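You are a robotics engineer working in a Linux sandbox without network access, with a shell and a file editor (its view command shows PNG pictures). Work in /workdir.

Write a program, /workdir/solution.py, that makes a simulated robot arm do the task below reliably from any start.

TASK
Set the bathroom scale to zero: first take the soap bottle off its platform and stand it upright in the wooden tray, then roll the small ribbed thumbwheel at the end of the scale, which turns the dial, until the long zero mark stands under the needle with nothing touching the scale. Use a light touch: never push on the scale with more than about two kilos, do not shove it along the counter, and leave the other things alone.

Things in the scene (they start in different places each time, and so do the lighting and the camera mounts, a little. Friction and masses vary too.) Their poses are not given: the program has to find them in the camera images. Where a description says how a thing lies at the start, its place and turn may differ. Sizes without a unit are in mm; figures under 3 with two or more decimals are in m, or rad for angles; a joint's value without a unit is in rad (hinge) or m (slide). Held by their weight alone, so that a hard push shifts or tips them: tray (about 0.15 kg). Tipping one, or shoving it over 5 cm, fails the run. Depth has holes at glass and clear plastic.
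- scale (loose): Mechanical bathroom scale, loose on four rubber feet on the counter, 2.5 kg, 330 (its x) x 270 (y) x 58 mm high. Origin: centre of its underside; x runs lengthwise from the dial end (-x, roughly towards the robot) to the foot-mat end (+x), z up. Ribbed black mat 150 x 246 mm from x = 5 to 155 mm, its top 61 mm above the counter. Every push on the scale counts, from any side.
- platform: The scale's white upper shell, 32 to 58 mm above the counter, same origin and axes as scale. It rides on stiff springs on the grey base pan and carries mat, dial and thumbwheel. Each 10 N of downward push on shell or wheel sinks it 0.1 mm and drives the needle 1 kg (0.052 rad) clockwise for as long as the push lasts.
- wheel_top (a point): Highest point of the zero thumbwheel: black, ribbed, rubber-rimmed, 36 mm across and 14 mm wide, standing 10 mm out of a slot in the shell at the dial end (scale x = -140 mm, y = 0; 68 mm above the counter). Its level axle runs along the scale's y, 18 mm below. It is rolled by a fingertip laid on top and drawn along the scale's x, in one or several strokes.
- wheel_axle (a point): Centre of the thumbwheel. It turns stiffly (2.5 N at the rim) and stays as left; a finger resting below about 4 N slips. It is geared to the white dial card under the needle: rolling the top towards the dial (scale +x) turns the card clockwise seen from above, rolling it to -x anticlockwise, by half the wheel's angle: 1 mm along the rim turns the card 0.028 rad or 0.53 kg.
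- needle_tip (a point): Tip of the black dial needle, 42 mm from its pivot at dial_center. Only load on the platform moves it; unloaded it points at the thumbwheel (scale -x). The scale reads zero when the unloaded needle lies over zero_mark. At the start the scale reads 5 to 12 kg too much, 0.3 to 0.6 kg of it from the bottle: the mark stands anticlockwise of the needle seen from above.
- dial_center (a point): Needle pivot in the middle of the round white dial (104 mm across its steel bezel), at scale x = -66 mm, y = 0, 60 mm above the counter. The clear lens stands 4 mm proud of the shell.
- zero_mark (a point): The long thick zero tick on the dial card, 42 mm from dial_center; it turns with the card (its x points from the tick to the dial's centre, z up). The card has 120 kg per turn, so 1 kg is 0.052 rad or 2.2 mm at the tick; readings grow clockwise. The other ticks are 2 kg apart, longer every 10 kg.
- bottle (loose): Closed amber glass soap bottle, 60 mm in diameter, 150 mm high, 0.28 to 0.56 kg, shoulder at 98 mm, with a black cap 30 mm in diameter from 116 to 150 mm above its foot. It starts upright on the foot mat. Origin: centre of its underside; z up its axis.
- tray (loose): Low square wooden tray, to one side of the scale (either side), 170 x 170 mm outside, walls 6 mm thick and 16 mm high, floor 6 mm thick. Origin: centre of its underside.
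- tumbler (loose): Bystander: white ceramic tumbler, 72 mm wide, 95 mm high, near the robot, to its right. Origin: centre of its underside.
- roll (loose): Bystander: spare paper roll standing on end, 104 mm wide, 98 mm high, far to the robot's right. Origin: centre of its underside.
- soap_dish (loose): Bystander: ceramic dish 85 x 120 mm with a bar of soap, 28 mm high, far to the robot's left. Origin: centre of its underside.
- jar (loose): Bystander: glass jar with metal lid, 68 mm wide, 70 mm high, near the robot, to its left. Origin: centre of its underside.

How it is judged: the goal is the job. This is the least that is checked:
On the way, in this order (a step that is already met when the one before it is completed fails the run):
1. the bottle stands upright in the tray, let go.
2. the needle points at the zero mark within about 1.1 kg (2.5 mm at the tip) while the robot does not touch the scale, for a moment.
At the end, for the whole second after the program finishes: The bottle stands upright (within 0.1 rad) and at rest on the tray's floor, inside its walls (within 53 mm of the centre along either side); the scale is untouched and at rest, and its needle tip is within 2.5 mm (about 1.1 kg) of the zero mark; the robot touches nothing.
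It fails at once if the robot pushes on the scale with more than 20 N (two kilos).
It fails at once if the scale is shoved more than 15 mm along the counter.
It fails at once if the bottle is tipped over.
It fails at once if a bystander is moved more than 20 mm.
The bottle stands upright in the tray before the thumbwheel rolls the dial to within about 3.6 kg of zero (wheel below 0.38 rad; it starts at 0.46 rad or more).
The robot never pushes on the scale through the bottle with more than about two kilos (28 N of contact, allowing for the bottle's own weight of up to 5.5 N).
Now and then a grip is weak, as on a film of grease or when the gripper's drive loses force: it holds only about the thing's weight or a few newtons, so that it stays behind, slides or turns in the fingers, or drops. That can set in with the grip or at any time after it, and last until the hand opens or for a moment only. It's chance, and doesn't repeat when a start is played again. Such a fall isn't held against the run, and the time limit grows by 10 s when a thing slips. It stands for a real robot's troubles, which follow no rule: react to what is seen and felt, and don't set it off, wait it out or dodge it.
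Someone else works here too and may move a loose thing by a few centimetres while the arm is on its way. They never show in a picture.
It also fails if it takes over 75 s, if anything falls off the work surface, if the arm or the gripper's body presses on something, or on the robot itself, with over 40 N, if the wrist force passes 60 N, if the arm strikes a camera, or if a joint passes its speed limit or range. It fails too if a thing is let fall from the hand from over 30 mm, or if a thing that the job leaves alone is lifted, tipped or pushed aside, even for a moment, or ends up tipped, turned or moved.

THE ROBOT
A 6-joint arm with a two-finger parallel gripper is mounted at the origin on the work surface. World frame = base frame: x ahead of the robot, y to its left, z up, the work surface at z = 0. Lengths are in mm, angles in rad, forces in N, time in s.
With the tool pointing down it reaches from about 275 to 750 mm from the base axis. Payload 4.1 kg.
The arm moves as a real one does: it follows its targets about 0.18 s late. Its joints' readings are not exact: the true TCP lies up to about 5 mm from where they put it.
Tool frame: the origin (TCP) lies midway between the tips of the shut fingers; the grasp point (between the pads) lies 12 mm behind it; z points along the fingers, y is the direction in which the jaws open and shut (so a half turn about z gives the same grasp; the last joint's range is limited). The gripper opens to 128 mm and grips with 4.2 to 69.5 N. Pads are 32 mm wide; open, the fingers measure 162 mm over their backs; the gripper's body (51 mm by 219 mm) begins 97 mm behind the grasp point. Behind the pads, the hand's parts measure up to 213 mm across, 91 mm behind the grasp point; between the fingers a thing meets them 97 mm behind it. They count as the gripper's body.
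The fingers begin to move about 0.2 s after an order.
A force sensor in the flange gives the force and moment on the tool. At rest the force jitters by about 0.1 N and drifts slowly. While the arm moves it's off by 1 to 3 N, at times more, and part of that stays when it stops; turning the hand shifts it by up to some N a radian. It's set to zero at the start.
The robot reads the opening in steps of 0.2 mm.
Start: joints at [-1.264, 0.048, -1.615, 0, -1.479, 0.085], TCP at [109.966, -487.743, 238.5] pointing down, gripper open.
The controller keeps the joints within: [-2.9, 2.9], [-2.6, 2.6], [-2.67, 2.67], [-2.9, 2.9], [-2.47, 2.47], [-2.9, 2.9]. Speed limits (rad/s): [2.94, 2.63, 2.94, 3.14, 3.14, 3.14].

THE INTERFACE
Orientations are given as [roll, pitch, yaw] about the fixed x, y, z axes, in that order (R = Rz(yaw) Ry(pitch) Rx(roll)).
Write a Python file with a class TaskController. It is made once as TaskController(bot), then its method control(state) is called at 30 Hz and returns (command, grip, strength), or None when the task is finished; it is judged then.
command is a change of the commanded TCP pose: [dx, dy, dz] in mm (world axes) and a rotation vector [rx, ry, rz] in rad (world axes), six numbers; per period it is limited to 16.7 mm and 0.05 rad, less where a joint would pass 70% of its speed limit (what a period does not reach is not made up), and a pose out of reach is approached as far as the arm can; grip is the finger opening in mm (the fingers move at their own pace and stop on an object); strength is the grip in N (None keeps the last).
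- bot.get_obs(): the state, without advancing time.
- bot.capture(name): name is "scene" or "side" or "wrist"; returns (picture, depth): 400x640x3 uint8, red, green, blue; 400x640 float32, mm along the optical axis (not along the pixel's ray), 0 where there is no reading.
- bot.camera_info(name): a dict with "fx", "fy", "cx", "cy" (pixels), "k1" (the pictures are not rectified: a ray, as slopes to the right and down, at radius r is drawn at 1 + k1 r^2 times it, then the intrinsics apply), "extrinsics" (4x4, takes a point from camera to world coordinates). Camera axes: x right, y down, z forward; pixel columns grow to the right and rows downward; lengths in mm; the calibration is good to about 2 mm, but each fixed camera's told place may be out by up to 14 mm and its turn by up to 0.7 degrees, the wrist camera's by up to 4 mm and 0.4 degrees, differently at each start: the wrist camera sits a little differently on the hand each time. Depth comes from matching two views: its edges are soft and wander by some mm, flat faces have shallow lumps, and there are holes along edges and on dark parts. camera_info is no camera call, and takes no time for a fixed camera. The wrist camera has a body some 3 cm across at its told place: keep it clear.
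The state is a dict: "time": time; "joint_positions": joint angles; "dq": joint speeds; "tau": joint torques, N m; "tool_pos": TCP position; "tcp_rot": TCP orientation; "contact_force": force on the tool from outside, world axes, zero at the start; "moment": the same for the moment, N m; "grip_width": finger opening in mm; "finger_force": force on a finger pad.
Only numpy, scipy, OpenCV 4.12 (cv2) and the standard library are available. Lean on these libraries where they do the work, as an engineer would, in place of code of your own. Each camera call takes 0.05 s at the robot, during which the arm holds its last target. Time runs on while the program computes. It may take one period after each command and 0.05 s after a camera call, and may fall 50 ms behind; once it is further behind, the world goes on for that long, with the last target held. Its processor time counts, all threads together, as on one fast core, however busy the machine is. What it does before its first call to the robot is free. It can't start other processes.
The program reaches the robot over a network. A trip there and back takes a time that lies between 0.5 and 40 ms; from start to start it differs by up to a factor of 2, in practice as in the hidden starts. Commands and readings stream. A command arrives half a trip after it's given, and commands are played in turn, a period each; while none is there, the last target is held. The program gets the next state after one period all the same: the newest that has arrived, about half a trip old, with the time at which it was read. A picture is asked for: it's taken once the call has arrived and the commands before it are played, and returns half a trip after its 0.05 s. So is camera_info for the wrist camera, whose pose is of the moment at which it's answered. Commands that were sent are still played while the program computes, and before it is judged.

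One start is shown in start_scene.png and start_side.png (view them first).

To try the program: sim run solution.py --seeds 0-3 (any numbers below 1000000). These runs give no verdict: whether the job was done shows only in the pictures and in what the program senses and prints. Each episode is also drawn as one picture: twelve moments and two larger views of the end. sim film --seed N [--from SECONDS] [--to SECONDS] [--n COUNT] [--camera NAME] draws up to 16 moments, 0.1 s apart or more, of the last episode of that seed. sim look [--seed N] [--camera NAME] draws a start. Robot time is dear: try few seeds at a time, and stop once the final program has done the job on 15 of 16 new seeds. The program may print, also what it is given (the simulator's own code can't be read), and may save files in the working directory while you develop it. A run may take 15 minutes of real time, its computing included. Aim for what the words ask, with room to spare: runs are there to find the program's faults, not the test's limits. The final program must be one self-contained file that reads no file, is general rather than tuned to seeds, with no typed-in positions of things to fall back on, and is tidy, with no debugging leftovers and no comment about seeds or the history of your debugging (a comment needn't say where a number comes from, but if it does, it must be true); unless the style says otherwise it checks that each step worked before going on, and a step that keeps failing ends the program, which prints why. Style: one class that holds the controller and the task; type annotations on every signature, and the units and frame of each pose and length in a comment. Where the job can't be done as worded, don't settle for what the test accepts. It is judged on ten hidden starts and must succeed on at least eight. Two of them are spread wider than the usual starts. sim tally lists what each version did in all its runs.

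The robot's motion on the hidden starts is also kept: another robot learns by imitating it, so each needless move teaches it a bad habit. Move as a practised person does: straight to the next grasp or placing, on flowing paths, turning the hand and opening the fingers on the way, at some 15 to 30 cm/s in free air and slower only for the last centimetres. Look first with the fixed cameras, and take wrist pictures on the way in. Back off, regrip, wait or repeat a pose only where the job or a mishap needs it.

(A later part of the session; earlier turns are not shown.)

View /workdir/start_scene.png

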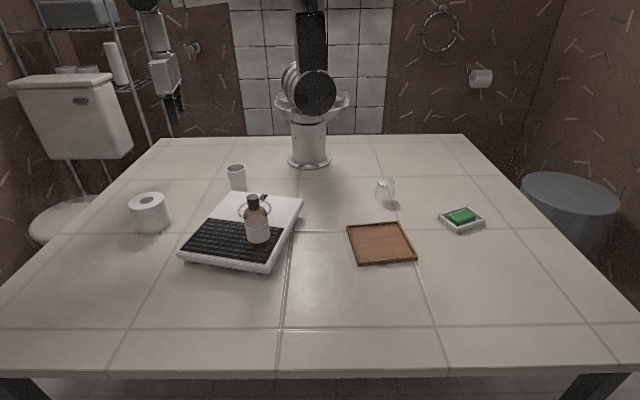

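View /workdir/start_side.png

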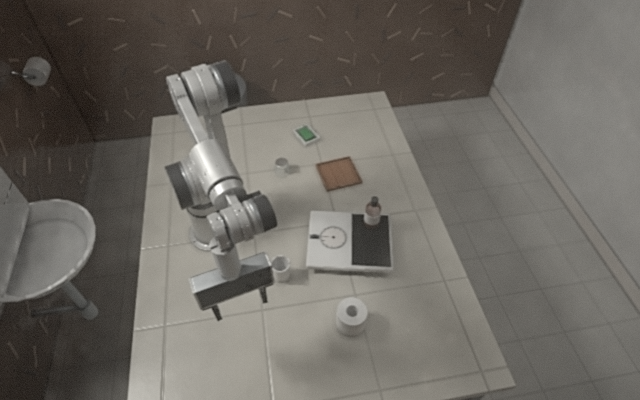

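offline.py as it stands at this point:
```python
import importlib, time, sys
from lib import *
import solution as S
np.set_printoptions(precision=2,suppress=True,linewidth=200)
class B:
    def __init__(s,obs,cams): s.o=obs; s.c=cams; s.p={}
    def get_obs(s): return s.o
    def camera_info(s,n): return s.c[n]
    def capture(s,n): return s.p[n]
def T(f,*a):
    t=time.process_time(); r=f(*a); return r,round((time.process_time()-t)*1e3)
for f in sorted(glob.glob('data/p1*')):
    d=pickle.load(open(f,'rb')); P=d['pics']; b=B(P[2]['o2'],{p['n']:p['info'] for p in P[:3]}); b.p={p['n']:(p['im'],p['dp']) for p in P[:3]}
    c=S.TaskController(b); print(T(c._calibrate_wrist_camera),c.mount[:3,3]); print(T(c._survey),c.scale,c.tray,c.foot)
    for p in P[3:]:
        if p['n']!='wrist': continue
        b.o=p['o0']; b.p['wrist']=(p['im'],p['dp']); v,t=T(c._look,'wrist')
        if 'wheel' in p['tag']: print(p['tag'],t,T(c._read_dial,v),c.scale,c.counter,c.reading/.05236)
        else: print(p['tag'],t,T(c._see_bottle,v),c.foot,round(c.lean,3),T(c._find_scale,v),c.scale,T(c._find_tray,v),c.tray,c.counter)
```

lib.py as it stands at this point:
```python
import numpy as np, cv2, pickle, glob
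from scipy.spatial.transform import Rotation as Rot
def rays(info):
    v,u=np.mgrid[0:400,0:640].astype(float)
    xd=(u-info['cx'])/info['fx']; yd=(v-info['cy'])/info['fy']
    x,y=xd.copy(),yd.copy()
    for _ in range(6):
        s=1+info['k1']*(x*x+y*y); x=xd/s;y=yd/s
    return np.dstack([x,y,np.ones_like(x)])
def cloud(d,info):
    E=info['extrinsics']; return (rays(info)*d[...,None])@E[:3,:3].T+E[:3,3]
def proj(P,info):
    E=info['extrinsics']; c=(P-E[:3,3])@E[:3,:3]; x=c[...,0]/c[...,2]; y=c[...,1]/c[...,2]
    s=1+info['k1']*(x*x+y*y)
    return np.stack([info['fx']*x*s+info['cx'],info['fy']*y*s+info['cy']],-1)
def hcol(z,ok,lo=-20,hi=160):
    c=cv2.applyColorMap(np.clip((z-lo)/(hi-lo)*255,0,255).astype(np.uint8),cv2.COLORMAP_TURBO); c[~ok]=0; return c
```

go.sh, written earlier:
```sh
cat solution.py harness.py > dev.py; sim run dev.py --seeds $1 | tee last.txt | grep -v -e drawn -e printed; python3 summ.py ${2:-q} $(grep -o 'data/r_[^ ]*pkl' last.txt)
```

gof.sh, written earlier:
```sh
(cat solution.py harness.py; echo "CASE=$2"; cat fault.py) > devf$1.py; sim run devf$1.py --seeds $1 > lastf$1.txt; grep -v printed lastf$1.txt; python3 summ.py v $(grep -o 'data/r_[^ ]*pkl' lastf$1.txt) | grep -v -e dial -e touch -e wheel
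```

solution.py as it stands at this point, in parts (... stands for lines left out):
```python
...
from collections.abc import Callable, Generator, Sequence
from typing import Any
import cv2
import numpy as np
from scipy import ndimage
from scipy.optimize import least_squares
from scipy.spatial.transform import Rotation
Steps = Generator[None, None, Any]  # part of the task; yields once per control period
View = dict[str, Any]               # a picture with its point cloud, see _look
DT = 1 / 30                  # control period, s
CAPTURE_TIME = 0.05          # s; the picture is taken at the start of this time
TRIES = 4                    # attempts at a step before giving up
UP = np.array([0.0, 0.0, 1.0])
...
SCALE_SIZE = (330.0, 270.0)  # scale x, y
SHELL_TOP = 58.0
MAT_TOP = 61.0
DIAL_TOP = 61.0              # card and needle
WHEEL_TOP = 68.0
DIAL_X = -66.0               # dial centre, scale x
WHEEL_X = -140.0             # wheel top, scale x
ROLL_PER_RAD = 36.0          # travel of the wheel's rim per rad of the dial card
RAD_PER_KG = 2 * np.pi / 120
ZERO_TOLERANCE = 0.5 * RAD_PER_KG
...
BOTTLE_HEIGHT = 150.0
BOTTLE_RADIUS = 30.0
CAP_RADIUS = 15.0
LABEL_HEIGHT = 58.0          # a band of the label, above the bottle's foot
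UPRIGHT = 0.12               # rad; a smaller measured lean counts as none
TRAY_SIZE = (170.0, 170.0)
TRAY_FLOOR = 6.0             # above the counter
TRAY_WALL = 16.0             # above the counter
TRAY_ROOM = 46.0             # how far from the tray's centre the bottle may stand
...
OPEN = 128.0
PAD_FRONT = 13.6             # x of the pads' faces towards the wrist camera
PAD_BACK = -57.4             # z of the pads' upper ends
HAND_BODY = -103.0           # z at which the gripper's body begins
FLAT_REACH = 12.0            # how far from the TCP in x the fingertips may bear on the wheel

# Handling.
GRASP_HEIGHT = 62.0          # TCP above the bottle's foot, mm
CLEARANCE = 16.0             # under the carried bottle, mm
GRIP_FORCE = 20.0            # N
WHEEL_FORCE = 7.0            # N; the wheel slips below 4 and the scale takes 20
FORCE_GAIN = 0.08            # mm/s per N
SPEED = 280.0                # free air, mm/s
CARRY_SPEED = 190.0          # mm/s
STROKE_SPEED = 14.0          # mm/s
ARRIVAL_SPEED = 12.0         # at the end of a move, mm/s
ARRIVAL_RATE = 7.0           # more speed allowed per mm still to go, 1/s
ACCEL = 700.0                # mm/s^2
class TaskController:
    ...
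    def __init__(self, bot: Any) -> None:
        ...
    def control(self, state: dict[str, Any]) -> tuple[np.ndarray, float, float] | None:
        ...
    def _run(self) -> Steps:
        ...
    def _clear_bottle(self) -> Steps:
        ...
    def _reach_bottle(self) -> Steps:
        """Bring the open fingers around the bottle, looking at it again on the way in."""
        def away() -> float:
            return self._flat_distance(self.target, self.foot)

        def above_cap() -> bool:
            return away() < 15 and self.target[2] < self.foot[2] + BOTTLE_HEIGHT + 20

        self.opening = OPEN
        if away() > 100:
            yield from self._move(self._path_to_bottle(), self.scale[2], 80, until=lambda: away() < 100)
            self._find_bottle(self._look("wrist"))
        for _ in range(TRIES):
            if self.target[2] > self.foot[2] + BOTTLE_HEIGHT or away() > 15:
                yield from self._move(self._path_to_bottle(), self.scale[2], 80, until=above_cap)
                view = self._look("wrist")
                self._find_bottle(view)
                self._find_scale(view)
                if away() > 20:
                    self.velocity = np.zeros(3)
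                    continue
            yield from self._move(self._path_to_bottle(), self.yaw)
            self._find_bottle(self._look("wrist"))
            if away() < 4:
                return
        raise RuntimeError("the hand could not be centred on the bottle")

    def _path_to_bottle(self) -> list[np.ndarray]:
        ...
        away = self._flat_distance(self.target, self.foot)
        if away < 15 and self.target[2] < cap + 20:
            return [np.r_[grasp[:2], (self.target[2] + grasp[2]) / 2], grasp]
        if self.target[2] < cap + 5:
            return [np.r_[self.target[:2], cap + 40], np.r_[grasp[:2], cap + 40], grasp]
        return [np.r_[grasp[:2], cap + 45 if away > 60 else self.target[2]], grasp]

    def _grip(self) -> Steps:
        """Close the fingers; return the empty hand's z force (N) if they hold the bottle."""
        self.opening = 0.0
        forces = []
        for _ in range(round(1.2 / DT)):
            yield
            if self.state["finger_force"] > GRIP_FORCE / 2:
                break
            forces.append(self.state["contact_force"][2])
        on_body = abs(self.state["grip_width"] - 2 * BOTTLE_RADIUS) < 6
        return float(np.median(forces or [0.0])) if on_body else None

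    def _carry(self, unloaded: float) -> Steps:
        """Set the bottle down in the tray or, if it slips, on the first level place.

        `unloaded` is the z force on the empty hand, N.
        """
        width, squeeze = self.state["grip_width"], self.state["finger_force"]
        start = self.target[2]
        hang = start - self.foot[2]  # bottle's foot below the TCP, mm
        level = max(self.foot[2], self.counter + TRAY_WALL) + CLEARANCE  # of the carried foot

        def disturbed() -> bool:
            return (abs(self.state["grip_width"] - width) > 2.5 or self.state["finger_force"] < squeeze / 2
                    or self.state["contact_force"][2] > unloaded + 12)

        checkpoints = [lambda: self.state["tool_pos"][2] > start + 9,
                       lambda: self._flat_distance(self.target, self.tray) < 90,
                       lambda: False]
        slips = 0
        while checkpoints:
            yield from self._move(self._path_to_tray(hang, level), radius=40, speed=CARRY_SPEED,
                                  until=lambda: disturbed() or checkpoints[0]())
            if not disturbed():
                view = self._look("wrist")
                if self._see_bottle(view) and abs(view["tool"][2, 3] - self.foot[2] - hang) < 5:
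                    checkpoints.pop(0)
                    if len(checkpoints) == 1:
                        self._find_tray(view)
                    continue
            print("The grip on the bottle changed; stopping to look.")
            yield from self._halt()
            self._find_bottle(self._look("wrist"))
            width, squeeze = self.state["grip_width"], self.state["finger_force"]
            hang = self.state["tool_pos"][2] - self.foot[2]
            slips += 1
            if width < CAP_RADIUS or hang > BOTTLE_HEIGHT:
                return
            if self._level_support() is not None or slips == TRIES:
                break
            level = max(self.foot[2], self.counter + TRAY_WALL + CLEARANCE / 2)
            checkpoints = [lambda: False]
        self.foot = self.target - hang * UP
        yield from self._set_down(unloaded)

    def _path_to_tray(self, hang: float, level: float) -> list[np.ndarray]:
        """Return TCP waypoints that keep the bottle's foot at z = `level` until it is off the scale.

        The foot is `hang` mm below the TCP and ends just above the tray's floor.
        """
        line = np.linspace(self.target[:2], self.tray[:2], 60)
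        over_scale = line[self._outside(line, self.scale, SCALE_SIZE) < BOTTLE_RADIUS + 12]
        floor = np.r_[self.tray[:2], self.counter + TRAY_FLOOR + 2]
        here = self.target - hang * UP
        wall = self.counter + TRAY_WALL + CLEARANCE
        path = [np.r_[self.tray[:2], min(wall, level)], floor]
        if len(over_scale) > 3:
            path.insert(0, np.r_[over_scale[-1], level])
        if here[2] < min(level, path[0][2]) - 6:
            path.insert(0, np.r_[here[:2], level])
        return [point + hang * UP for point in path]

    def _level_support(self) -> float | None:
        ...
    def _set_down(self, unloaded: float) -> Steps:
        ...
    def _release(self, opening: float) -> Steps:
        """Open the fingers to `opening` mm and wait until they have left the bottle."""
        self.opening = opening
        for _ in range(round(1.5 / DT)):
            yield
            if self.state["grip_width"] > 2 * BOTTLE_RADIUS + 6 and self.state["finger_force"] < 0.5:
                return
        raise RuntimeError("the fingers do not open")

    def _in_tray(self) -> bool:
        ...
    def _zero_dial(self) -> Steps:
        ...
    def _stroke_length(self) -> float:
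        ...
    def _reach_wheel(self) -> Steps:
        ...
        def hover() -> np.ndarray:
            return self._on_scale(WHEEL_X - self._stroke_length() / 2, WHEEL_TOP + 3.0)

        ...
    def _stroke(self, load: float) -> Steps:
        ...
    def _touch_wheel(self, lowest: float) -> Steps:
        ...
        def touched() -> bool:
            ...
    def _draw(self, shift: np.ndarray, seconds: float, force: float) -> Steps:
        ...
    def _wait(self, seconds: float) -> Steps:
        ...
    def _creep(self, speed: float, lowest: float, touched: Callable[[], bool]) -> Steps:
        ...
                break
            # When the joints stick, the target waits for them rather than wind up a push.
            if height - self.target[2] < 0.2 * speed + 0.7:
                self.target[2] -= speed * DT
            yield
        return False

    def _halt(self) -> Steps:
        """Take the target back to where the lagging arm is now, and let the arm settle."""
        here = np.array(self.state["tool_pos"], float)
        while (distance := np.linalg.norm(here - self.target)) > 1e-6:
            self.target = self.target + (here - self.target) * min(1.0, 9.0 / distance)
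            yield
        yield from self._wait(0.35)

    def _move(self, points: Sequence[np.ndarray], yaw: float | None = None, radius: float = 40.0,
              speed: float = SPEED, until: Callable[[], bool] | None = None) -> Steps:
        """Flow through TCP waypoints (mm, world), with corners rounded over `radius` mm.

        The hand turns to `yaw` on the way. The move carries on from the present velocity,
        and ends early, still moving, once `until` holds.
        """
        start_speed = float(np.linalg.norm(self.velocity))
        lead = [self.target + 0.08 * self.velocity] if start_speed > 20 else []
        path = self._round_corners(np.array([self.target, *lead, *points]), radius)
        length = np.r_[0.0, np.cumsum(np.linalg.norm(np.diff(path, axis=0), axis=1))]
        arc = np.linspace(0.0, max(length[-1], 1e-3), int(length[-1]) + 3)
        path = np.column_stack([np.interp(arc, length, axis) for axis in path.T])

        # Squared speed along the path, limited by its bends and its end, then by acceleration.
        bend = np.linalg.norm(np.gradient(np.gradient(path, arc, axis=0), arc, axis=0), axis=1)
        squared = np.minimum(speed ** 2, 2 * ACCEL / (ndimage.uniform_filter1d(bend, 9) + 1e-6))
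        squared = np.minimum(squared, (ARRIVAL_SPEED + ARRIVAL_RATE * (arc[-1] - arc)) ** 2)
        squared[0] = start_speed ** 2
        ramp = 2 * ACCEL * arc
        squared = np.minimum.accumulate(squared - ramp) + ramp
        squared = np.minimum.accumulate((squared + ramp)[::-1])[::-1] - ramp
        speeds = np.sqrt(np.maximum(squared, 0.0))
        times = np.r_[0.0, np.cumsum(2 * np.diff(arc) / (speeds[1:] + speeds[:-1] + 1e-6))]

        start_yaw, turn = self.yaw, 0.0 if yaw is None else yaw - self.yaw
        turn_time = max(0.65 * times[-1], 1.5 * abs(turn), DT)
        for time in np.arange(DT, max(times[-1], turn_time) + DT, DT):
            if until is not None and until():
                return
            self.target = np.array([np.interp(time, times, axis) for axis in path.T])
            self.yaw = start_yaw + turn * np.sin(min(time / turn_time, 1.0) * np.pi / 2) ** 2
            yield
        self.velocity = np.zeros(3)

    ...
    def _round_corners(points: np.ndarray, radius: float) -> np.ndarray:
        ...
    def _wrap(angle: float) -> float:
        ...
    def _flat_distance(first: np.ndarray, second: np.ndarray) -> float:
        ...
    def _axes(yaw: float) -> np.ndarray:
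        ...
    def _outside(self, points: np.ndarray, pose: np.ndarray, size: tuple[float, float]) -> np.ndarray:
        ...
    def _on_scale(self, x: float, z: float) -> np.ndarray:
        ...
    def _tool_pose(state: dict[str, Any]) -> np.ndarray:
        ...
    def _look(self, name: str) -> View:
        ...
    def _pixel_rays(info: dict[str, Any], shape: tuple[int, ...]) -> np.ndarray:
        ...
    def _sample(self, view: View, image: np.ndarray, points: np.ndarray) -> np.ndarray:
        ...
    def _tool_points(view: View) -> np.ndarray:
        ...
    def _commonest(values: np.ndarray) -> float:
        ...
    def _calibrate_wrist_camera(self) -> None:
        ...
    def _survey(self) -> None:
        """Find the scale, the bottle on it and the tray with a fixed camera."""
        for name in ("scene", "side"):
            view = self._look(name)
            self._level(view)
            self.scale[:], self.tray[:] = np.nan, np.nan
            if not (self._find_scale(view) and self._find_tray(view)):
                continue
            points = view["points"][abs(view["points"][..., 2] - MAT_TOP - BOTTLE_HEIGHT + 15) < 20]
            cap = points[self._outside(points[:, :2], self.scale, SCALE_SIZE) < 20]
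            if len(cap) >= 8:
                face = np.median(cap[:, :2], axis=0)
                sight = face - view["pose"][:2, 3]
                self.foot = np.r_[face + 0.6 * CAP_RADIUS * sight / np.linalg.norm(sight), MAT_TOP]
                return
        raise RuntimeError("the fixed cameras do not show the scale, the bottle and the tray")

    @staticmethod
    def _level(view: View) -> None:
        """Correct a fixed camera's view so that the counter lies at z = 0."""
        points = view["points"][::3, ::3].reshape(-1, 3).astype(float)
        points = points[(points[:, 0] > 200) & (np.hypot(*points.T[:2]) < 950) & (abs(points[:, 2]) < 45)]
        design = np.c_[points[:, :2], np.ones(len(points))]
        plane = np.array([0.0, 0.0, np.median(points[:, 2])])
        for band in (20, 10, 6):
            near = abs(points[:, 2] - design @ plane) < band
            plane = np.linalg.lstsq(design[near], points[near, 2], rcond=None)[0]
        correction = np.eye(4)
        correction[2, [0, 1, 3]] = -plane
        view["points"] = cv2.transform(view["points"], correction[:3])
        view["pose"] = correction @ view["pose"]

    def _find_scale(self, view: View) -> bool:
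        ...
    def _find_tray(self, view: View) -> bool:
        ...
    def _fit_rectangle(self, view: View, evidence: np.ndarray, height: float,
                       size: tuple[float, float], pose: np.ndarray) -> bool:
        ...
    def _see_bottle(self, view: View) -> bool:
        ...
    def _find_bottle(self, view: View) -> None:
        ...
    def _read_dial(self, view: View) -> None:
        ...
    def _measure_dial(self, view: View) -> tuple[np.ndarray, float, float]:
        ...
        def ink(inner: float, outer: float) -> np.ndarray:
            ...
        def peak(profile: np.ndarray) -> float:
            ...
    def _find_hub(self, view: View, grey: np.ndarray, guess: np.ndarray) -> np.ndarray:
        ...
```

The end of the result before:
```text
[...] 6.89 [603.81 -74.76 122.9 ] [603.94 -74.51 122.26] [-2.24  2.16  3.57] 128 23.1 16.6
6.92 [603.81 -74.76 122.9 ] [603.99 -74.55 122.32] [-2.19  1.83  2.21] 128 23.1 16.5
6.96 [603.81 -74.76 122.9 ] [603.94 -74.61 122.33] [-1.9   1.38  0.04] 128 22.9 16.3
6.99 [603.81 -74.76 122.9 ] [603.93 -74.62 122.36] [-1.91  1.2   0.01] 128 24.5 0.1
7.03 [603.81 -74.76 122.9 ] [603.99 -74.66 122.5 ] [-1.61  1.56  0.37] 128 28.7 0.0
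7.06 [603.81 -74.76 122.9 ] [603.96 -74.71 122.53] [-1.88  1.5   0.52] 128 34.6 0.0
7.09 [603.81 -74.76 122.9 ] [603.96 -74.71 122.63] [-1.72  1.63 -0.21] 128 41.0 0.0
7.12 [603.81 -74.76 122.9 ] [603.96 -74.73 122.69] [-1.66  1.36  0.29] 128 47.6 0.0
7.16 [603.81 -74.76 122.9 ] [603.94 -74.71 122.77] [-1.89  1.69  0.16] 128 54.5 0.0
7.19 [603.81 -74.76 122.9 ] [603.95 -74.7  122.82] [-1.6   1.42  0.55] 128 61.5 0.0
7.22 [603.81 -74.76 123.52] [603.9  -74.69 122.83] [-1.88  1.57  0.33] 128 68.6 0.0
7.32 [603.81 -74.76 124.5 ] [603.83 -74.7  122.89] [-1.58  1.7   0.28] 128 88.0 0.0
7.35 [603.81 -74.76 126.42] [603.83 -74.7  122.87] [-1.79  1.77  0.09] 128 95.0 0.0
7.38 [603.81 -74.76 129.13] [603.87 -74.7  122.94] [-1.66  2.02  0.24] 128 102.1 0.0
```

```bash
cd /workdir; python3 - <<'E'
s=open('solution.py').read()
def rep(a,b):
    global s
    assert s.count(a)==1,a
    s=s.replace(a,b)
a=s.index("    def _grip(self)"); b=s.index("    def _path_to_tray")
s=s[:a]+'''    def _grip(self) -> Steps:
        """Close the fingers; if they squeeze the bottle's body, return the empty hand's z force (N)."""
        self.opening = 0.0
        forces = [self.state["contact_force"][2]]
        for _ in range(round(1.0 / DT)):
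            yield
            if self.state["finger_force"] > GRIP_FORCE / 2:
                on_body = abs(self.state["grip_width"] - 2 * BOTTLE_RADIUS) < 6
                return float(np.median(forces)) if on_body else None
            forces.append(self.state["contact_force"][2])
        return None

    def _carry(self, unloaded: float) -> Steps:
        """Set the bottle down in the tray or, if it slips, on the first level place.

        `unloaded` is the z force on the empty hand, N.
        """
        width, squeeze = self.state["grip_width"], self.state["finger_force"]
        start = self.state["tool_pos"][2]
        hang = start - self.foot[2]                                      # foot below the TCP, mm
        level = max(self.foot[2], self.counter + TRAY_WALL) + CLEARANCE  # z of the carried foot, mm

        def disturbed() -> bool:
            return (abs(self.state["grip_width"] - width) > 2.5 or self.state["finger_force"] < squeeze / 2
                    or self.state["contact_force"][2] > unloaded + 8)

        def leg_done() -> bool:
            if legs[0] == "lift":
                return self.state["tool_pos"][2] > start + 6
            return legs[0] == "cross" and self._flat_distance(self.target, self.tray) < 90

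        legs = ["lift", "cross", "lower"]  # each ends with a look at the bottle in the fingers
        slips = 0
        while legs:
            path = ([np.r_[self.target[:2], level + hang]] if legs[0] == "lift"
                    else self._path_to_tray(hang, level))
            yield from self._move(path, speed=CARRY_SPEED, until=lambda: disturbed() or leg_done())
            if legs[0] == "lower" and self.state["tool_pos"][2] < path[-1][2] + 4:
                break  # the foot is as good as down
            if not disturbed():
                view = self._look("wrist")
                if self._see_bottle(view) and abs(view["tool"][2, 3] - self.foot[2] - hang) < 3.5:
                    if legs.pop(0) == "cross" and not self._find_tray(view):
                        self._find_tray(self._level(self._look("scene")))
                    continue
            print("The grip on the bottle changed; stopping to look.")
            yield from self._halt(unloaded)
            self._find_bottle(self._look("wrist"))
            width, squeeze = self.state["grip_width"], self.state["finger_force"]
            hang = self.state["tool_pos"][2] - self.foot[2]
            slips += 1
            if width < CAP_RADIUS or hang > BOTTLE_HEIGHT:
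                return  # it has left the fingers
            if self._level_support() is not None or slips == TRIES:
                break
            level = max(self.foot[2], self.counter + TRAY_WALL) + CLEARANCE / 2
            legs = ["lower"]
        self.foot = self.target - hang * UP
        yield from self._set_down(unloaded)

'''+s[b:]
a=s.index("    def _halt(self)"); b=s.index("    def _move(")
s=s[:a]+'''    def _halt(self, unloaded: float) -> Steps:
        """Stop where the lagging arm is now, never lower than planned, and let it settle.

        The hand gives way upwards to a z force above `unloaded` N.
        """
        goal = np.r_[self.state["tool_pos"][:2], max(self.state["tool_pos"][2], self.target[2])]
        for _ in range(round(0.55 / DT)):
            goal[2] += 2.0 * DT * np.clip(self.state["contact_force"][2] - unloaded - 2, 0.0, 15.0)
            step = goal - self.target
            self.target = self.target + step * min(1.0, CARRY_SPEED * DT / (np.linalg.norm(step) + 1e-6))
            yield

'''+s[b:]
rep('''until=lambda: away() < 100)
            self._find_bottle(''','''until=lambda: away() < 100)
            self._see_bottle(''')
rep('''self.state["grip_width"] > 2 * BOTTLE_RADIUS + 6 and''','''self.state["grip_width"] > opening - 32 and''')
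rep("CLEARANCE = 16.0 ","CLEARANCE = 20.0 ")
rep("wall = self.counter + TRAY_WALL + CLEARANCE","wall = self.counter + TRAY_WALL + 0.75 * CLEARANCE")
rep("WHEEL_TOP + 3.0)","WHEEL_TOP + 3.5)")
rep('''            view = self._look(name)
            self._level(view)
''','''            view = self._level(self._look(name))
''')
rep('''    def _level(view: View) -> None:
        """Correct a fixed camera's view so that''','''    def _level(view: View) -> View:
        """Return a fixed camera's view, corrected so that''')
rep('''        view["points"] = cv2.transform(view["points"], correction[:3])
        view["pose"] = correction @ view["pose"]
''','''        return {**view, "points": cv2.transform(view["points"], correction[:3]), "pose": correction @ view["pose"]}
''')
a=s.index('            points = view["points"][abs(view["points"][..., 2] - MAT_TOP - BOTTLE'); b=s.index("        raise RuntimeError(\"the fixed cameras")
s=s[:a]+'''            height = view["points"][..., 2] - MAT_TOP
            tall = view["points"][(height > 45) & (height < BOTTLE_HEIGHT + 5)]
            face = tall[self._outside(tall[:, :2], self.scale, SCALE_SIZE) < 0]
            if len(face) >= 12:  # the near faces of label and cap; the axis lies behind them
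                radius = np.where(face[:, 2:] > MAT_TOP + 105, CAP_RADIUS, BOTTLE_RADIUS)
                sight = face[0, :2] - view["pose"][:2, 3]
                axis = face[:, :2] + 0.7 * radius * sight / np.linalg.norm(sight)
                self.foot = np.r_[np.median(axis, axis=0), MAT_TOP]
                return
'''+s[b:]
open('solution.py','w').write(s)
E
python3 offline.py | grep -A1 '^(None'; bash gof.sh 6 "('slip',0,9)" | grep -v -e 'tray [TF]' -e scale\ [TF]; bash gof.sh 9 "('slip',0.08,0.12)" | grep -v -e 'tray [TF]' -e scale\ [TF]; bash gof.sh 10 "('slip',0.8,0.1)" | grep -v -e 'tray [TF]' -e scale\ [TF]
```

```text
(None, 45) [  75.18  -22.08 -191.47]
(None, 80) [582.86 -77.1    0.1 ] [546.75 233.34   0.08] [669.64 -84.17  61.  ]
bottle_mov 1 (False, 3) [669.64 -84.17  61.  ] 0.0 (True, 8) [580.62 -79.84   0.1 ] (False, 8) [546.75 233.34   0.08] 0.0
--
(None, 42) [  74.53  -18.43 -191.69]
(None, 79) [600.65 296.54   0.13] [ 600.12 -135.     -0.02] [631.55 327.9   61.  ]
bottle_mov 1 (False, 2) [631.55 327.9   61.  ] 0.0 (True, 7) [591.04 292.81   0.13] (True, 7) [ 580.01 -139.5    -0.02] -0.9613785743713379
seed 6: ran (19.23 s, 0.14 s of it while the program computed)
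  peaks (forces smoothed over 0.04 s; joint_speed as a share of its limit): {'wrist_N': 12.7, 'joint_speed': 0.22}
    slack from 4.1083 [ 619.37411799 -226.46643291  121.91795526]
    The grip on the bottle changed; stopping to look.
    The bottle is not standing in the tray yet; taking it again.
    Done: the bottle is in the tray and the scale reads +0.25 kg.
    data/r_1306.8_50.5.pkl [  73.3  -22.4 -189.6]
seed 6 drawn, picture: /workdir/pics/film_23_6.png
1 run
== data/r_1306.8_50.5.pkl
   2.25 bottle True [ 620.092 -225.623   59.069] 0.008 hang 193.724
   2.74 bottle True [ 619.222 -226.309   59.744] 0.0 hang 191.049
   3.51 bottle True [ 620.302 -226.253   59.991] 0.022 hang 66.449
   4.50 bottle True [ 618.06  -225.728   60.233] 0.022 hang 68.538
   5.09 bottle True [ 617.451 -225.777   60.334] 0.016 hang 79.771
   5.58 bottle True [ 617.573 -225.665   60.164] 0.022 hang 79.289
   6.08 bottle True [ 617.766 -225.53    60.174] 0.023 hang 65.043
   7.08 bottle True [ 617.331 -225.321   69.002] 0.026 hang 61.87
   9.60 bottle True [512.331 176.309  49.23 ] 0.024 hang 61.85
   11.86 bottle True [483.254 289.777   5.123] 0.015 hang 110.099
   grip peak dF [1.42 1.24 4.81] carry Fz -3.8 place peak 15.3 width 59.658 59.658 ff 19.998096898198128 20.013276860117912
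seed 9: ran (18.27 s, 0.14 s of it while the program computed)
  peaks (forces smoothed over 0.04 s; joint_speed as a share of its limit): {'wrist_N': 10.47, 'joint_speed': 0.3}; upsets: ['tray was moved 22 mm at 9.9 s']
    slack from 5.5333 [479.00428959 234.12946184 142.50995377]
    The grip on the bottle changed; stopping to look.
    The bottle is not standing in the tray yet; taking it again.
    Done: the bottle is in the tray and the scale reads -0.00 kg.
    data/r_1269.1_40.2.pkl [  73.2  -22.9 -192.1]
seed 9 drawn, picture: /workdir/pics/film_24_9.png
1 run
== data/r_1269.1_40.2.pkl
   3.08 bottle True [477.724 235.868  59.768] 0.012 hang 194.049
   3.56 bottle True [477.839 235.48   60.299] 0.0 hang 192.319
   4.35 bottle True [477.627 236.113  61.095] 0.015 hang 65.659
   5.33 bottle True [476.444 234.488  67.879] 0.028 hang 61.505
   6.36 bottle True [479.274 204.494  60.968] 0.013 hang 80.975
   7.41 bottle True [478.881 203.375  60.979] 0.011 hang 80.563
   7.93 bottle True [479.346 202.895  61.154] 0.023 hang 63.354
   8.92 bottle True [478.476 203.48   67.101] 0.016 hang 64.167
   10.01 bottle True [486.395  55.976  78.861] 0.018 hang 64.172
   12.12 bottle True [473.174 -88.912   4.75 ] 0.016 hang 112.677
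   grip peak dF [0.71 0.76 5.51] carry Fz -4.0 place peak 2.7 width 59.109 59.291999999999994 ff 19.991893224650994 20.011173288803548
seed 10: ran (16.88 s, 0.14 s of it while the program computed)
  peaks (forces smoothed over 0.04 s; joint_speed as a share of its limit): {'wrist_N': 10.73, 'joint_speed': 0.21}
    slack from 6.625 [547.71366622  83.68406172 117.46315831]
    The grip on the bottle changed; stopping to look.
    Done: the bottle is in the tray and the scale reads +0.17 kg.
    data/r_1313.5_36.3.pkl [  75.2  -18.6 -194.4]
seed 10 drawn, picture: /workdir/pics/film_25_10.png
1 run
== data/r_1313.5_36.3.pkl
   1.88 bottle True [ 555.485 -336.894   59.55 ] 0.004 hang 192.207
   2.38 bottle True [ 556.142 -336.807   59.846] 0.0 hang 191.596
   3.13 bottle True [ 556.606 -336.705   60.156] 0.018 hang 66.991
   4.12 bottle True [ 555.35  -335.877   66.607] 0.023 hang 62.169
   6.83 bottle True [547.64  111.732  50.829] 0.022 hang 62.099
   7.45 bottle True [544.959 127.668  19.054] 0.02 hang 92.885
   9.68 bottle True [538.387 218.777   7.014] 0.008 hang 118.971
   grip peak dF [1.64 0.77 3.99] carry Fz -3.1 place peak 11.8 width 58.743 60.39 ff 9.619927027233643 20.046545180375688
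```

```bash
cd /workdir; python3 - <<'E'
s=open('solution.py').read()
a='''            if legs[0] == "lower" and self.state["tool_pos"][2] < path[-1][2] + 4:
                break  # the foot is as good as down
'''
assert a in s; s=s.replace(a,''); open('solution.py','w').write(s)
E
cat >> fault.py <<'E'
    nd=0
    def _read_dial(s,v):
        super()._read_dial(v); s.nd+=1
        if CASE[0]=='dial' and s.nd==1: s.scale[:2]+=(20,-25)
    once=True
    def _measure_dial(s,v):
        h,n,m=super()._measure_dial(v)
        if CASE[0]=='dial' and s.once and s.state['finger_force']>1: s.once=False; m+=0.12
        return h,n,m
E
sed -i 's/ | grep -v -e dial -e touch -e wheel//' gof.sh; bash gof.sh 12 "('dial',)" | grep -v -e 'tray [TF]' -e scale\ [TF] -e 'bottle T'; bash go.sh 14
cat > plot.py <<'E'
import sys
from lib import *
d=pickle.load(open(sys.argv[1],'rb')); L=d['log']; t=np.array([l[0]['time'] for l in L]); p=np.array([l[0]['tool_pos'] for l in L]); w=np.array([l[0]['grip_width'] for l in L]); y=np.array([l[0]['tcp_rot'][2] for l in L])
v=np.linalg.norm(np.gradient(p,t,axis=0),axis=1); im=np.full((900,1500,3),255,np.uint8)
P=lambda x,y,c:cv2.polylines(im,[np.c_[x,y].astype(np.int32)],False,c,1,cv2.LINE_AA)
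P(t*85,350-v,(0,0,255));P(t*85,350-p[:,2],(255,0,0));P(t*85,350-w,(0,150,0));P(t*85,150-y*100,(0,0,0))
for s in range(18): cv2.putText(im,str(s),(s*85,370),0,.5,(0,0,0))
P(750+p[:,1]*1.5,880-p[:,2]*1.5,(255,0,0)); P(750+p[:,1]*1.5,900-p[:,0]*.7,(0,120,255))
cv2.imwrite('m.png',im)
E
python3 plot.py $(grep -o 'data/r_[^ ]*pkl' last.txt)
```

View /workdir/m.png

```text
seed 12: ran (19.37 s, 0.14 s of it while the program computed)
  peaks (forces smoothed over 0.04 s; joint_speed as a share of its limit): {'wrist_N': 13.19, 'joint_speed': 0.24}
    Done: the bottle is in the tray and the scale reads +0.00 kg.
    data/r_1313.6_52.6.pkl [  71.9  -20.7 -189.8]
seed 12 drawn, picture: /workdir/pics/film_26_12.png
1 run
== data/r_1313.6_52.6.pkl
   10.08 dial [ 6.23642e+02  6.94630e+01 -1.13000e-01] -0.399 kg 6.167
   10.94 dial [ 6.24135e+02  7.05870e+01 -1.05000e-01] -0.159 kg 6.0
   11.66 dial [ 6.24024e+02  7.03470e+01 -1.09000e-01] -0.343 kg 6.083
   12.66 touch 0.282 dz -0.325 ff 0.525
   14.97 dial [ 6.24062e+02  7.06910e+01 -1.05000e-01] -0.294 kg -2.333
   15.59 dial [ 6.24038e+02  7.04350e+01 -1.09000e-01] -0.374 kg -2.25
   16.62 touch 0.674 dz -0.449 ff 0.395
   18.07 dial [ 6.23952e+02  7.06570e+01 -1.05000e-01] -0.311 kg 0.0
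   grip peak dF [1.72 0.74 6.12] carry Fz -4.4 place peak 16.1 width 59.291999999999994 59.291999999999994 ff 19.96369695290923 19.99637072905898
   wheel |F|max 11.0 Fz [ 1  5  5  6  7  7  7  6  6  6  7  7  9  9  9 10 10  9  1  4  4  6  5  4  5  5  5  2] 2ff/Fz 1.01
seed 14: ran (16.31 s, 0.14 s of it while the program computed)
  peaks (forces smoothed over 0.04 s; joint_speed as a share of its limit): {'wrist_N': 10.65, 'joint_speed': 0.27}
    Done: the bottle is in the tray and the scale reads +0.00 kg.
    data/r_1274.9_60.8.pkl [  74.8  -22.  -191.9]
1 run
== data/r_1274.9_60.8.pkl
   11.22 dial [5.35189e+02 2.60180e+02 1.35000e-01] -0.984 kg 4.917
   12.02 dial [5.36416e+02 2.59092e+02 1.40000e-01] -0.318 kg 4.833
   13.15 touch 0.473 dz -0.377 ff 0.307
   15.01 dial [5.36575e+02 2.58671e+02 1.35000e-01] -0.348 kg 0.0
   grip peak dF [1.21 1.61 6.03] carry Fz -5.3 place peak 11.5 width 59.475 59.475 ff 19.982287287712097 19.99647483229637
   wheel |F|max 9.1 Fz [0 4 4 5 5 6 5 5 6 6 7 8 8 3] 2ff/Fz 1.04
```

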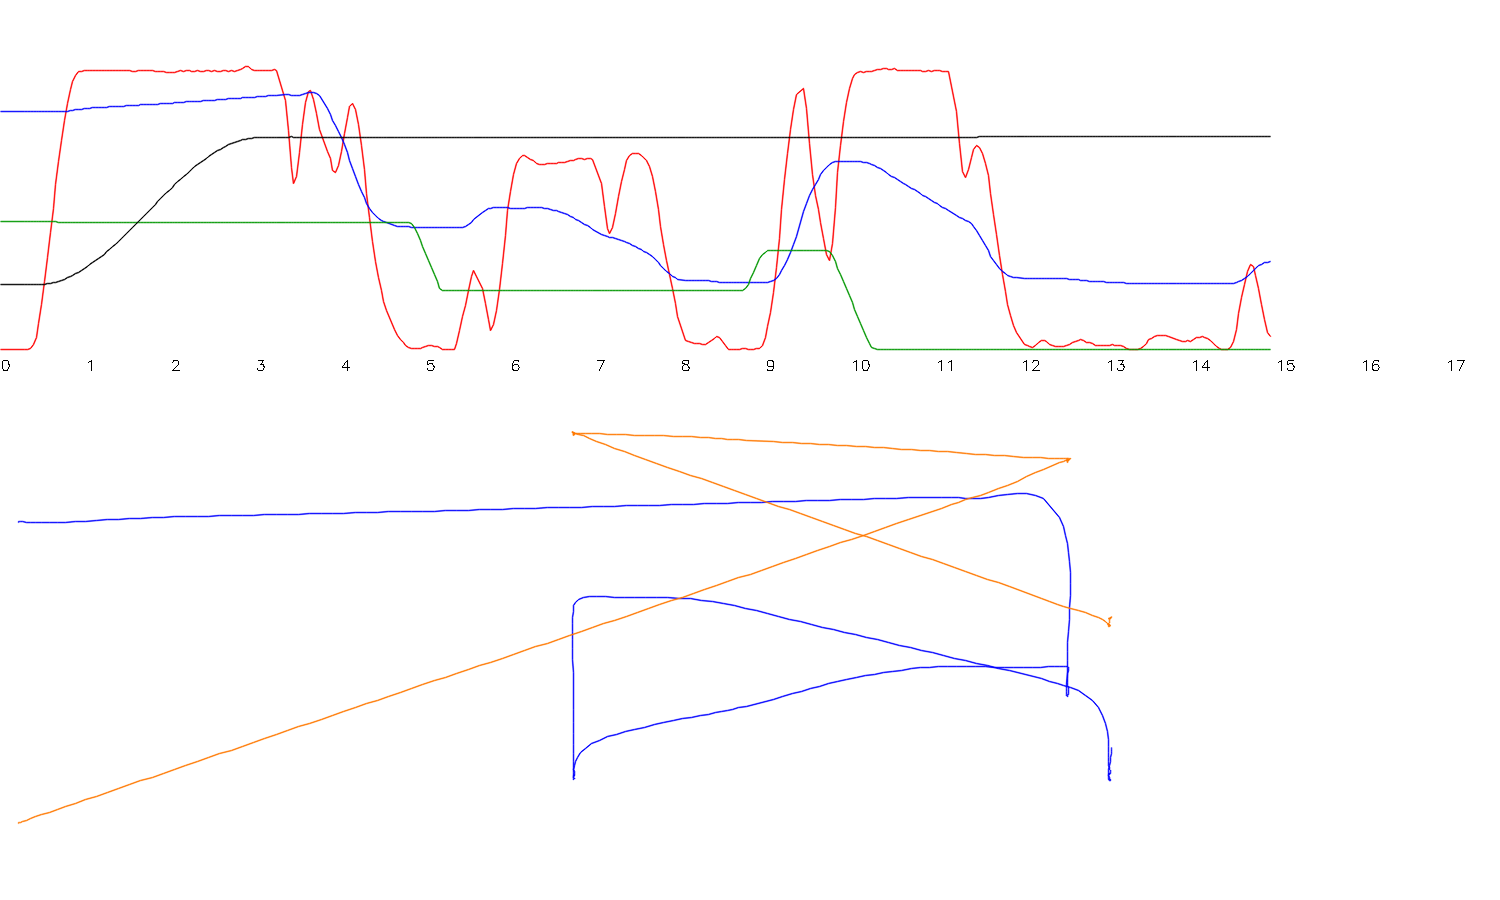

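```bash
cd /workdir; sed -n 1,345p solution.py; awk 'length>112' solution.py; for c in $(grep -oE '^[A-Z_]+ =' solution.py | tr -d ' ='); do [ $(grep -c "\b$c\b" solution.py) -lt 2 ] && echo unused $c; done
```

```text
"""Zero a bathroom scale: stand the soap bottle in the tray, then roll the thumbwheel.

Lengths are in mm, angles in rad, forces in N and times in s. Poses are in the world
(robot base) frame unless a comment names another one. The tool always points down, so
its pose is a TCP position and a yaw about world z.
"""
from collections.abc import Callable, Generator, Sequence
from typing import Any

import cv2
import numpy as np
from scipy import ndimage
from scipy.optimize import least_squares
from scipy.spatial.transform import Rotation

Steps = Generator[None, None, Any]  # part of the task; yields once per control period
View = dict[str, Any]               # a picture with its point cloud, see _look

DT = 1 / 30                  # control period, s
CAPTURE_TIME = 0.05          # s; the picture is taken at the start of this time
TRIES = 4                    # attempts at a step before giving up
UP = np.array([0.0, 0.0, 1.0])

# The scale, mm; heights are above the counter.
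SCALE_SIZE = (330.0, 270.0)  # scale x, y
SHELL_TOP = 58.0
MAT_TOP = 61.0
DIAL_TOP = 61.0              # card and needle
WHEEL_TOP = 68.0
DIAL_X = -66.0               # dial centre, scale x
WHEEL_X = -140.0             # wheel top, scale x
ROLL_PER_RAD = 36.0          # travel of the wheel's rim per rad of the dial card
RAD_PER_KG = 2 * np.pi / 120
ZERO_TOLERANCE = 0.5 * RAD_PER_KG

# The bottle and the tray, mm.
BOTTLE_HEIGHT = 150.0
BOTTLE_RADIUS = 30.0
CAP_RADIUS = 15.0
LABEL_HEIGHT = 58.0          # a band of the label, above the bottle's foot
UPRIGHT = 0.12               # rad; a smaller measured lean counts as none
TRAY_SIZE = (170.0, 170.0)
TRAY_FLOOR = 6.0             # above the counter
TRAY_WALL = 16.0             # above the counter
TRAY_ROOM = 46.0             # how far from the tray's centre the bottle may stand

# The hand, mm, tool frame.
OPEN = 128.0
PAD_FRONT = 13.6             # x of the pads' faces towards the wrist camera
PAD_BACK = -57.4             # z of the pads' upper ends
HAND_BODY = -103.0           # z at which the gripper's body begins
FLAT_REACH = 12.0            # how far from the TCP in x the fingertips may bear on the wheel

# Handling.
GRASP_HEIGHT = 62.0          # TCP above the bottle's foot, mm
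CLEARANCE = 20.0             # under the carried bottle, mm
GRIP_FORCE = 20.0            # N
WHEEL_FORCE = 7.0            # N; the wheel slips below 4 and the scale takes 20
FORCE_GAIN = 0.08            # mm/s per N
SPEED = 280.0                # free air, mm/s
CARRY_SPEED = 190.0          # mm/s
STROKE_SPEED = 14.0          # mm/s
ARRIVAL_SPEED = 12.0         # at the end of a move, mm/s
ARRIVAL_RATE = 7.0           # more speed allowed per mm still to go, 1/s
ACCEL = 700.0                # mm/s^2


class TaskController:
    """Runs the task as a generator that moves a commanded TCP pose once per period."""

    def __init__(self, bot: Any) -> None:
        cv2.setNumThreads(1)
        self.bot = bot
        self.state: dict[str, Any] = bot.get_obs()
        self.target = np.array(self.state["tool_pos"], float)  # commanded TCP, mm, world
        self.yaw = float(self.state["tcp_rot"][2])             # commanded yaw, rad, world
        self.velocity = np.zeros(3)                            # of the target, mm/s, world
        self.opening = OPEN                                    # commanded, mm

        self.cameras = {name: bot.camera_info(name) for name in ("scene", "side", "wrist")}
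        self.rays: dict[str, np.ndarray] = {}
        # Wrist camera to tool frame, 4x4, mm.
        self.mount = np.linalg.inv(self._tool_pose(self.state)) @ self.cameras["wrist"]["extrinsics"]

        # What has been seen so far, world frame; NaN until it is found.
        self.counter = 0.0               # z of the counter as the wrist camera sees it, mm
        self.scale = np.full(3, np.nan)  # x, y of the centre in mm, yaw in rad
        self.tray = np.full(3, np.nan)   # x, y of the centre in mm, yaw in rad
        self.foot = np.full(3, np.nan)   # centre of the bottle's underside, mm
        self.lean = 0.0                  # of the bottle from upright, rad
        self.reading = np.nan            # zero mark anticlockwise of the unloaded needle, rad
        self.task = self._run()

    def control(self, state: dict[str, Any]) -> tuple[np.ndarray, float, float] | None:
        """Return the pose change (mm, rad, world axes), the opening (mm) and the grip (N)."""
        self.state = state
        target, yaw = self.target.copy(), self.yaw
        try:
            next(self.task)
        except StopIteration:
            return None
        except RuntimeError as error:
            print(f"Giving up: {error}.")
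            return None
        self.velocity = (self.target - target) / DT
        return np.r_[self.target - target, 0.0, 0.0, self.yaw - yaw], self.opening, GRIP_FORCE

    # The task

    def _run(self) -> Steps:
        self._calibrate_wrist_camera()
        self._survey()
        yield from self._clear_bottle()
        yield from self._zero_dial()
        print(f"Done: the bottle is in the tray and the scale reads {self.reading / RAD_PER_KG:+.2f} kg.")

    def _clear_bottle(self) -> Steps:
        """Stand the bottle in the tray; ends with the open hand rising above it."""
        for _ in range(TRIES):
            yield from self._reach_bottle()
            unloaded = yield from self._grip()
            if unloaded is not None:
                yield from self._carry(unloaded)
            placed = self._in_tray()
            yield from self._release(2 * BOTTLE_RADIUS + 40 if placed else OPEN)
            if placed:
                cap = self.foot[2] + BOTTLE_HEIGHT
                yield from self._move([np.r_[self.target[:2], cap + 70]], until=lambda: self.target[2] > cap)
            view = self._look("wrist")
            self._find_bottle(view)
            self._find_tray(view)
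            if placed and self._in_tray():
                return
            print("The bottle is not standing in the tray yet; taking it again.")
        raise RuntimeError("the bottle could not be stood in the tray")

    def _reach_bottle(self) -> Steps:
        """Bring the open fingers around the bottle, looking at it again on the way in."""
        def away() -> float:
            return self._flat_distance(self.target, self.foot)

        def above_cap() -> bool:
            return away() < 15 and self.target[2] < self.foot[2] + BOTTLE_HEIGHT + 20

        self.opening = OPEN
        if away() > 100:
            yield from self._move(self._path_to_bottle(), self.scale[2], 80, until=lambda: away() < 100)
            self._see_bottle(self._look("wrist"))
        for _ in range(TRIES):
            if self.target[2] > self.foot[2] + BOTTLE_HEIGHT or away() > 15:
                yield from self._move(self._path_to_bottle(), self.scale[2], 80, until=above_cap)
                view = self._look("wrist")
                self._find_bottle(view)
                self._find_scale(view)
                if away() > 20:
                    self.velocity = np.zeros(3)
                    continue
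            yield from self._move(self._path_to_bottle(), self.yaw)
            self._find_bottle(self._look("wrist"))
            if away() < 4:
                return
        raise RuntimeError("the hand could not be centred on the bottle")

    def _path_to_bottle(self) -> list[np.ndarray]:
        """Return TCP waypoints to the grasp; the open fingertips stay above the scale."""
        grasp = np.r_[self.foot[:2], max(self.foot[2] + GRASP_HEIGHT, self.counter + WHEEL_TOP + 4)]
        cap = self.foot[2] + BOTTLE_HEIGHT
        away = self._flat_distance(self.target, self.foot)
        if away < 15 and self.target[2] < cap + 20:
            return [np.r_[grasp[:2], (self.target[2] + grasp[2]) / 2], grasp]
        if self.target[2] < cap + 5:
            return [np.r_[self.target[:2], cap + 40], np.r_[grasp[:2], cap + 40], grasp]
        return [np.r_[grasp[:2], cap + 45 if away > 60 else self.target[2]], grasp]

    def _grip(self) -> Steps:
        """Close the fingers; if they squeeze the bottle's body, return the empty hand's z force (N)."""
        self.opening = 0.0
        forces = [self.state["contact_force"][2]]
        for _ in range(round(1.0 / DT)):
            yield
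            if self.state["finger_force"] > GRIP_FORCE / 2:
                on_body = abs(self.state["grip_width"] - 2 * BOTTLE_RADIUS) < 6
                return float(np.median(forces)) if on_body else None
            forces.append(self.state["contact_force"][2])
        return None

    def _carry(self, unloaded: float) -> Steps:
        """Set the bottle down in the tray or, if it slips, on the first level place.

        `unloaded` is the z force on the empty hand, N.
        """
        width, squeeze = self.state["grip_width"], self.state["finger_force"]
        start = self.state["tool_pos"][2]
        hang = start - self.foot[2]                                      # foot below the TCP, mm
        level = max(self.foot[2], self.counter + TRAY_WALL) + CLEARANCE  # z of the carried foot, mm

        def disturbed() -> bool:
            return (abs(self.state["grip_width"] - width) > 2.5 or self.state["finger_force"] < squeeze / 2
                    or self.state["contact_force"][2] > unloaded + 8)

        def leg_done() -> bool:
            if legs[0] == "lift":
                return self.state["tool_pos"][2] > start + 6
            return legs[0] == "cross" and self._flat_distance(self.target, self.tray) < 90

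        legs = ["lift", "cross", "lower"]  # each ends with a look at the bottle in the fingers
        slips = 0
        while legs:
            path = ([np.r_[self.target[:2], level + hang]] if legs[0] == "lift"
                    else self._path_to_tray(hang, level))
            yield from self._move(path, speed=CARRY_SPEED, until=lambda: disturbed() or leg_done())
            if not disturbed():
                view = self._look("wrist")
                if self._see_bottle(view) and abs(view["tool"][2, 3] - self.foot[2] - hang) < 3.5:
                    if legs.pop(0) == "cross" and not self._find_tray(view):
                        self._find_tray(self._level(self._look("scene")))
                    continue
            print("The grip on the bottle changed; stopping to look.")
            yield from self._halt(unloaded)
            self._find_bottle(self._look("wrist"))
            width, squeeze = self.state["grip_width"], self.state["finger_force"]
            hang = self.state["tool_pos"][2] - self.foot[2]
            slips += 1
            if width < CAP_RADIUS or hang > BOTTLE_HEIGHT:
                return  # it has left the fingers
            if self._level_support() is not None or slips == TRIES:
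                break
            level = max(self.foot[2], self.counter + TRAY_WALL) + CLEARANCE / 2
            legs = ["lower"]
        self.foot = self.target - hang * UP
        yield from self._set_down(unloaded)

    def _path_to_tray(self, hang: float, level: float) -> list[np.ndarray]:
        """Return TCP waypoints that keep the bottle's foot at z = `level` until it is off the scale.

        The foot is `hang` mm below the TCP and ends just above the tray's floor.
        """
        line = np.linspace(self.target[:2], self.tray[:2], 60)
        over_scale = line[self._outside(line, self.scale, SCALE_SIZE) < BOTTLE_RADIUS + 12]
        floor = np.r_[self.tray[:2], self.counter + TRAY_FLOOR + 2]
        here = self.target - hang * UP
        wall = self.counter + TRAY_WALL + 0.75 * CLEARANCE
        path = [np.r_[self.tray[:2], min(wall, level)], floor]
        if len(over_scale) > 3:
            path.insert(0, np.r_[over_scale[-1], level])
        if here[2] < min(level, path[0][2]) - 6:
            path.insert(0, np.r_[here[:2], level])
        return [point + hang * UP for point in path]

    def _level_support(self) -> float | None:
        """Return the z (mm) of the level surface under the bottle, or None over an edge."""
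        off_scale = self._outside(self.foot[:2], self.scale, SCALE_SIZE)
        off_tray = self._outside(self.foot[:2], self.tray, TRAY_SIZE)
        if off_scale < -BOTTLE_RADIUS / 2:
            return self.counter + MAT_TOP
        if off_tray < TRAY_ROOM - TRAY_SIZE[0] / 2:
            return self.counter + TRAY_FLOOR
        if min(off_scale, off_tray) > BOTTLE_RADIUS + 3:
            return self.counter
        return None

    def _set_down(self, unloaded: float) -> Steps:
        """Lower the bottle until its support takes the weight (`unloaded`: empty hand's z force)."""
        support = self._level_support()
        if support is None:
            raise RuntimeError("the bottle keeps slipping over an edge and cannot be set down")
        gap = self.foot[2] - support
        if gap > 6:
            yield from self._move([self.target - (gap - 2) * UP], speed=CARRY_SPEED / 2)
        speed = 4.0 if support > self.counter + TRAY_WALL else 8.0  # mm/s; slower on the scale
        yield from self._creep(speed, self.target[2] - min(gap, 2.0) - 3,
                               lambda: self.state["contact_force"][2] > unloaded + 0.5)
        self.foot[2] = support

    def _release(self, opening: float) -> Steps:
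        """Open the fingers to `opening` mm and wait until they have left the bottle."""
        self.opening = opening
        for _ in range(round(1.5 / DT)):
            yield
            if self.state["grip_width"] > opening - 32 and self.state["finger_force"] < 0.5:
                return
        raise RuntimeError("the fingers do not open")

    def _in_tray(self) -> bool:
        return bool(self._outside(self.foot[:2], self.tray, TRAY_SIZE) < TRAY_ROOM - TRAY_SIZE[0] / 2
                    and abs(self.foot[2] - self.counter - TRAY_FLOOR) < 6 and self.lean < UPRIGHT)

    def _zero_dial(self) -> Steps:
        """Roll the wheel with the shut fingertips until the unloaded scale reads zero."""
        wheel = self._on_scale(WHEEL_X, WHEEL_TOP)
        heading = (wheel - self.target)[:2] / self._flat_distance(wheel, self.target)
        clear = self.foot[2] + BOTTLE_HEIGHT + 35
        path = [np.r_[self.target[:2], clear], np.r_[self.target[:2] + 90 * heading, clear],
                wheel + 55 * UP, wheel + 10 * UP]
        yield from self._move(path, until=lambda: self.target[2] > clear - 15)
        self.opening = 0.0
        yield from self._move(path[1:], self.scale[2], 60,
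                              until=lambda: self._flat_distance(self.target, wheel) < 50)
        self._read_dial(self._look("wrist"))
        for attempt in range(TRIES + 1):
            yield from self._reach_wheel()
            yield from self._stroke(WHEEL_FORCE + min(attempt, 2))
            self._read_dial(self._look("wrist"))
            if abs(self.reading) < ZERO_TOLERANCE:
                return
        raise RuntimeError(f"the scale still reads {self.reading / RAD_PER_KG:+.1f} kg")

    def _stroke_length(self) -> float:
        """Return the stroke along scale x (mm) that the reading asks for and the fingertips allow."""
        return float(np.clip(self.reading * ROLL_PER_RAD, -2 * FLAT_REACH + 1, 2 * FLAT_REACH - 1))

    def _reach_wheel(self) -> Steps:
        """Hover just above the wheel, half a stroke short of its top."""
        def hover() -> np.ndarray:
            return self._on_scale(WHEEL_X - self._stroke_length() / 2, WHEEL_TOP + 3.5)

        for _ in range(TRIES):
            over = np.r_[hover()[:2], (self.target[2] + hover()[2]) / 2]
            yield from self._move([over, hover()], self.scale[2])
            yield from self._wait(0.1)
            self._read_dial(self._look("wrist"))
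            if np.linalg.norm(self.target - hover()) < 5:
                yield from self._move([hover()])
                return
        raise RuntimeError("the hand could not be centred on the thumbwheel")

    def _stroke(self, load: float) -> Steps:
        """Rest the fingertips on the wheel with `load` N, roll it towards zero and lift off."""
        along = np.array([np.cos(self.scale[2]), np.sin(self.scale[2]), 0.0])
        wheel = self._on_scale(WHEEL_X, WHEEL_TOP)
        unloaded = yield from self._touch_wheel(wheel[2] - 5)
        if unloaded is not None:
            yield from self._draw(np.zeros(3), 0.15, unloaded + load)
            first = 0.7 * self._stroke_length()
            yield from self._draw(first * along, abs(first) / STROKE_SPEED, unloaded + load)
            # The load deflects the needle, so the mark is compared with its unloaded direction.
            view = self._look("wrist")
            mark = self._measure_dial(view)[2]
            left = self._wrap(mark - self.scale[2] - np.pi) * ROLL_PER_RAD
            end = np.clip((view["tool"][:3, 3] - wheel) @ along + left + np.sign(first) * 0.55,
                          -FLAT_REACH, FLAT_REACH)
            rest = end - (self.target - wheel) @ along
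            yield from self._draw(rest * along, abs(rest) / STROKE_SPEED, unloaded + load)
            yield from self._draw(np.zeros(3), 0.25, unloaded + load)
        yield from self._move([np.r_[self.target[:2], wheel[2] + 20]])
        return {**view, "points": cv2.transform(view["points"], correction[:3]), "pose": correction @ view["pose"]}
```

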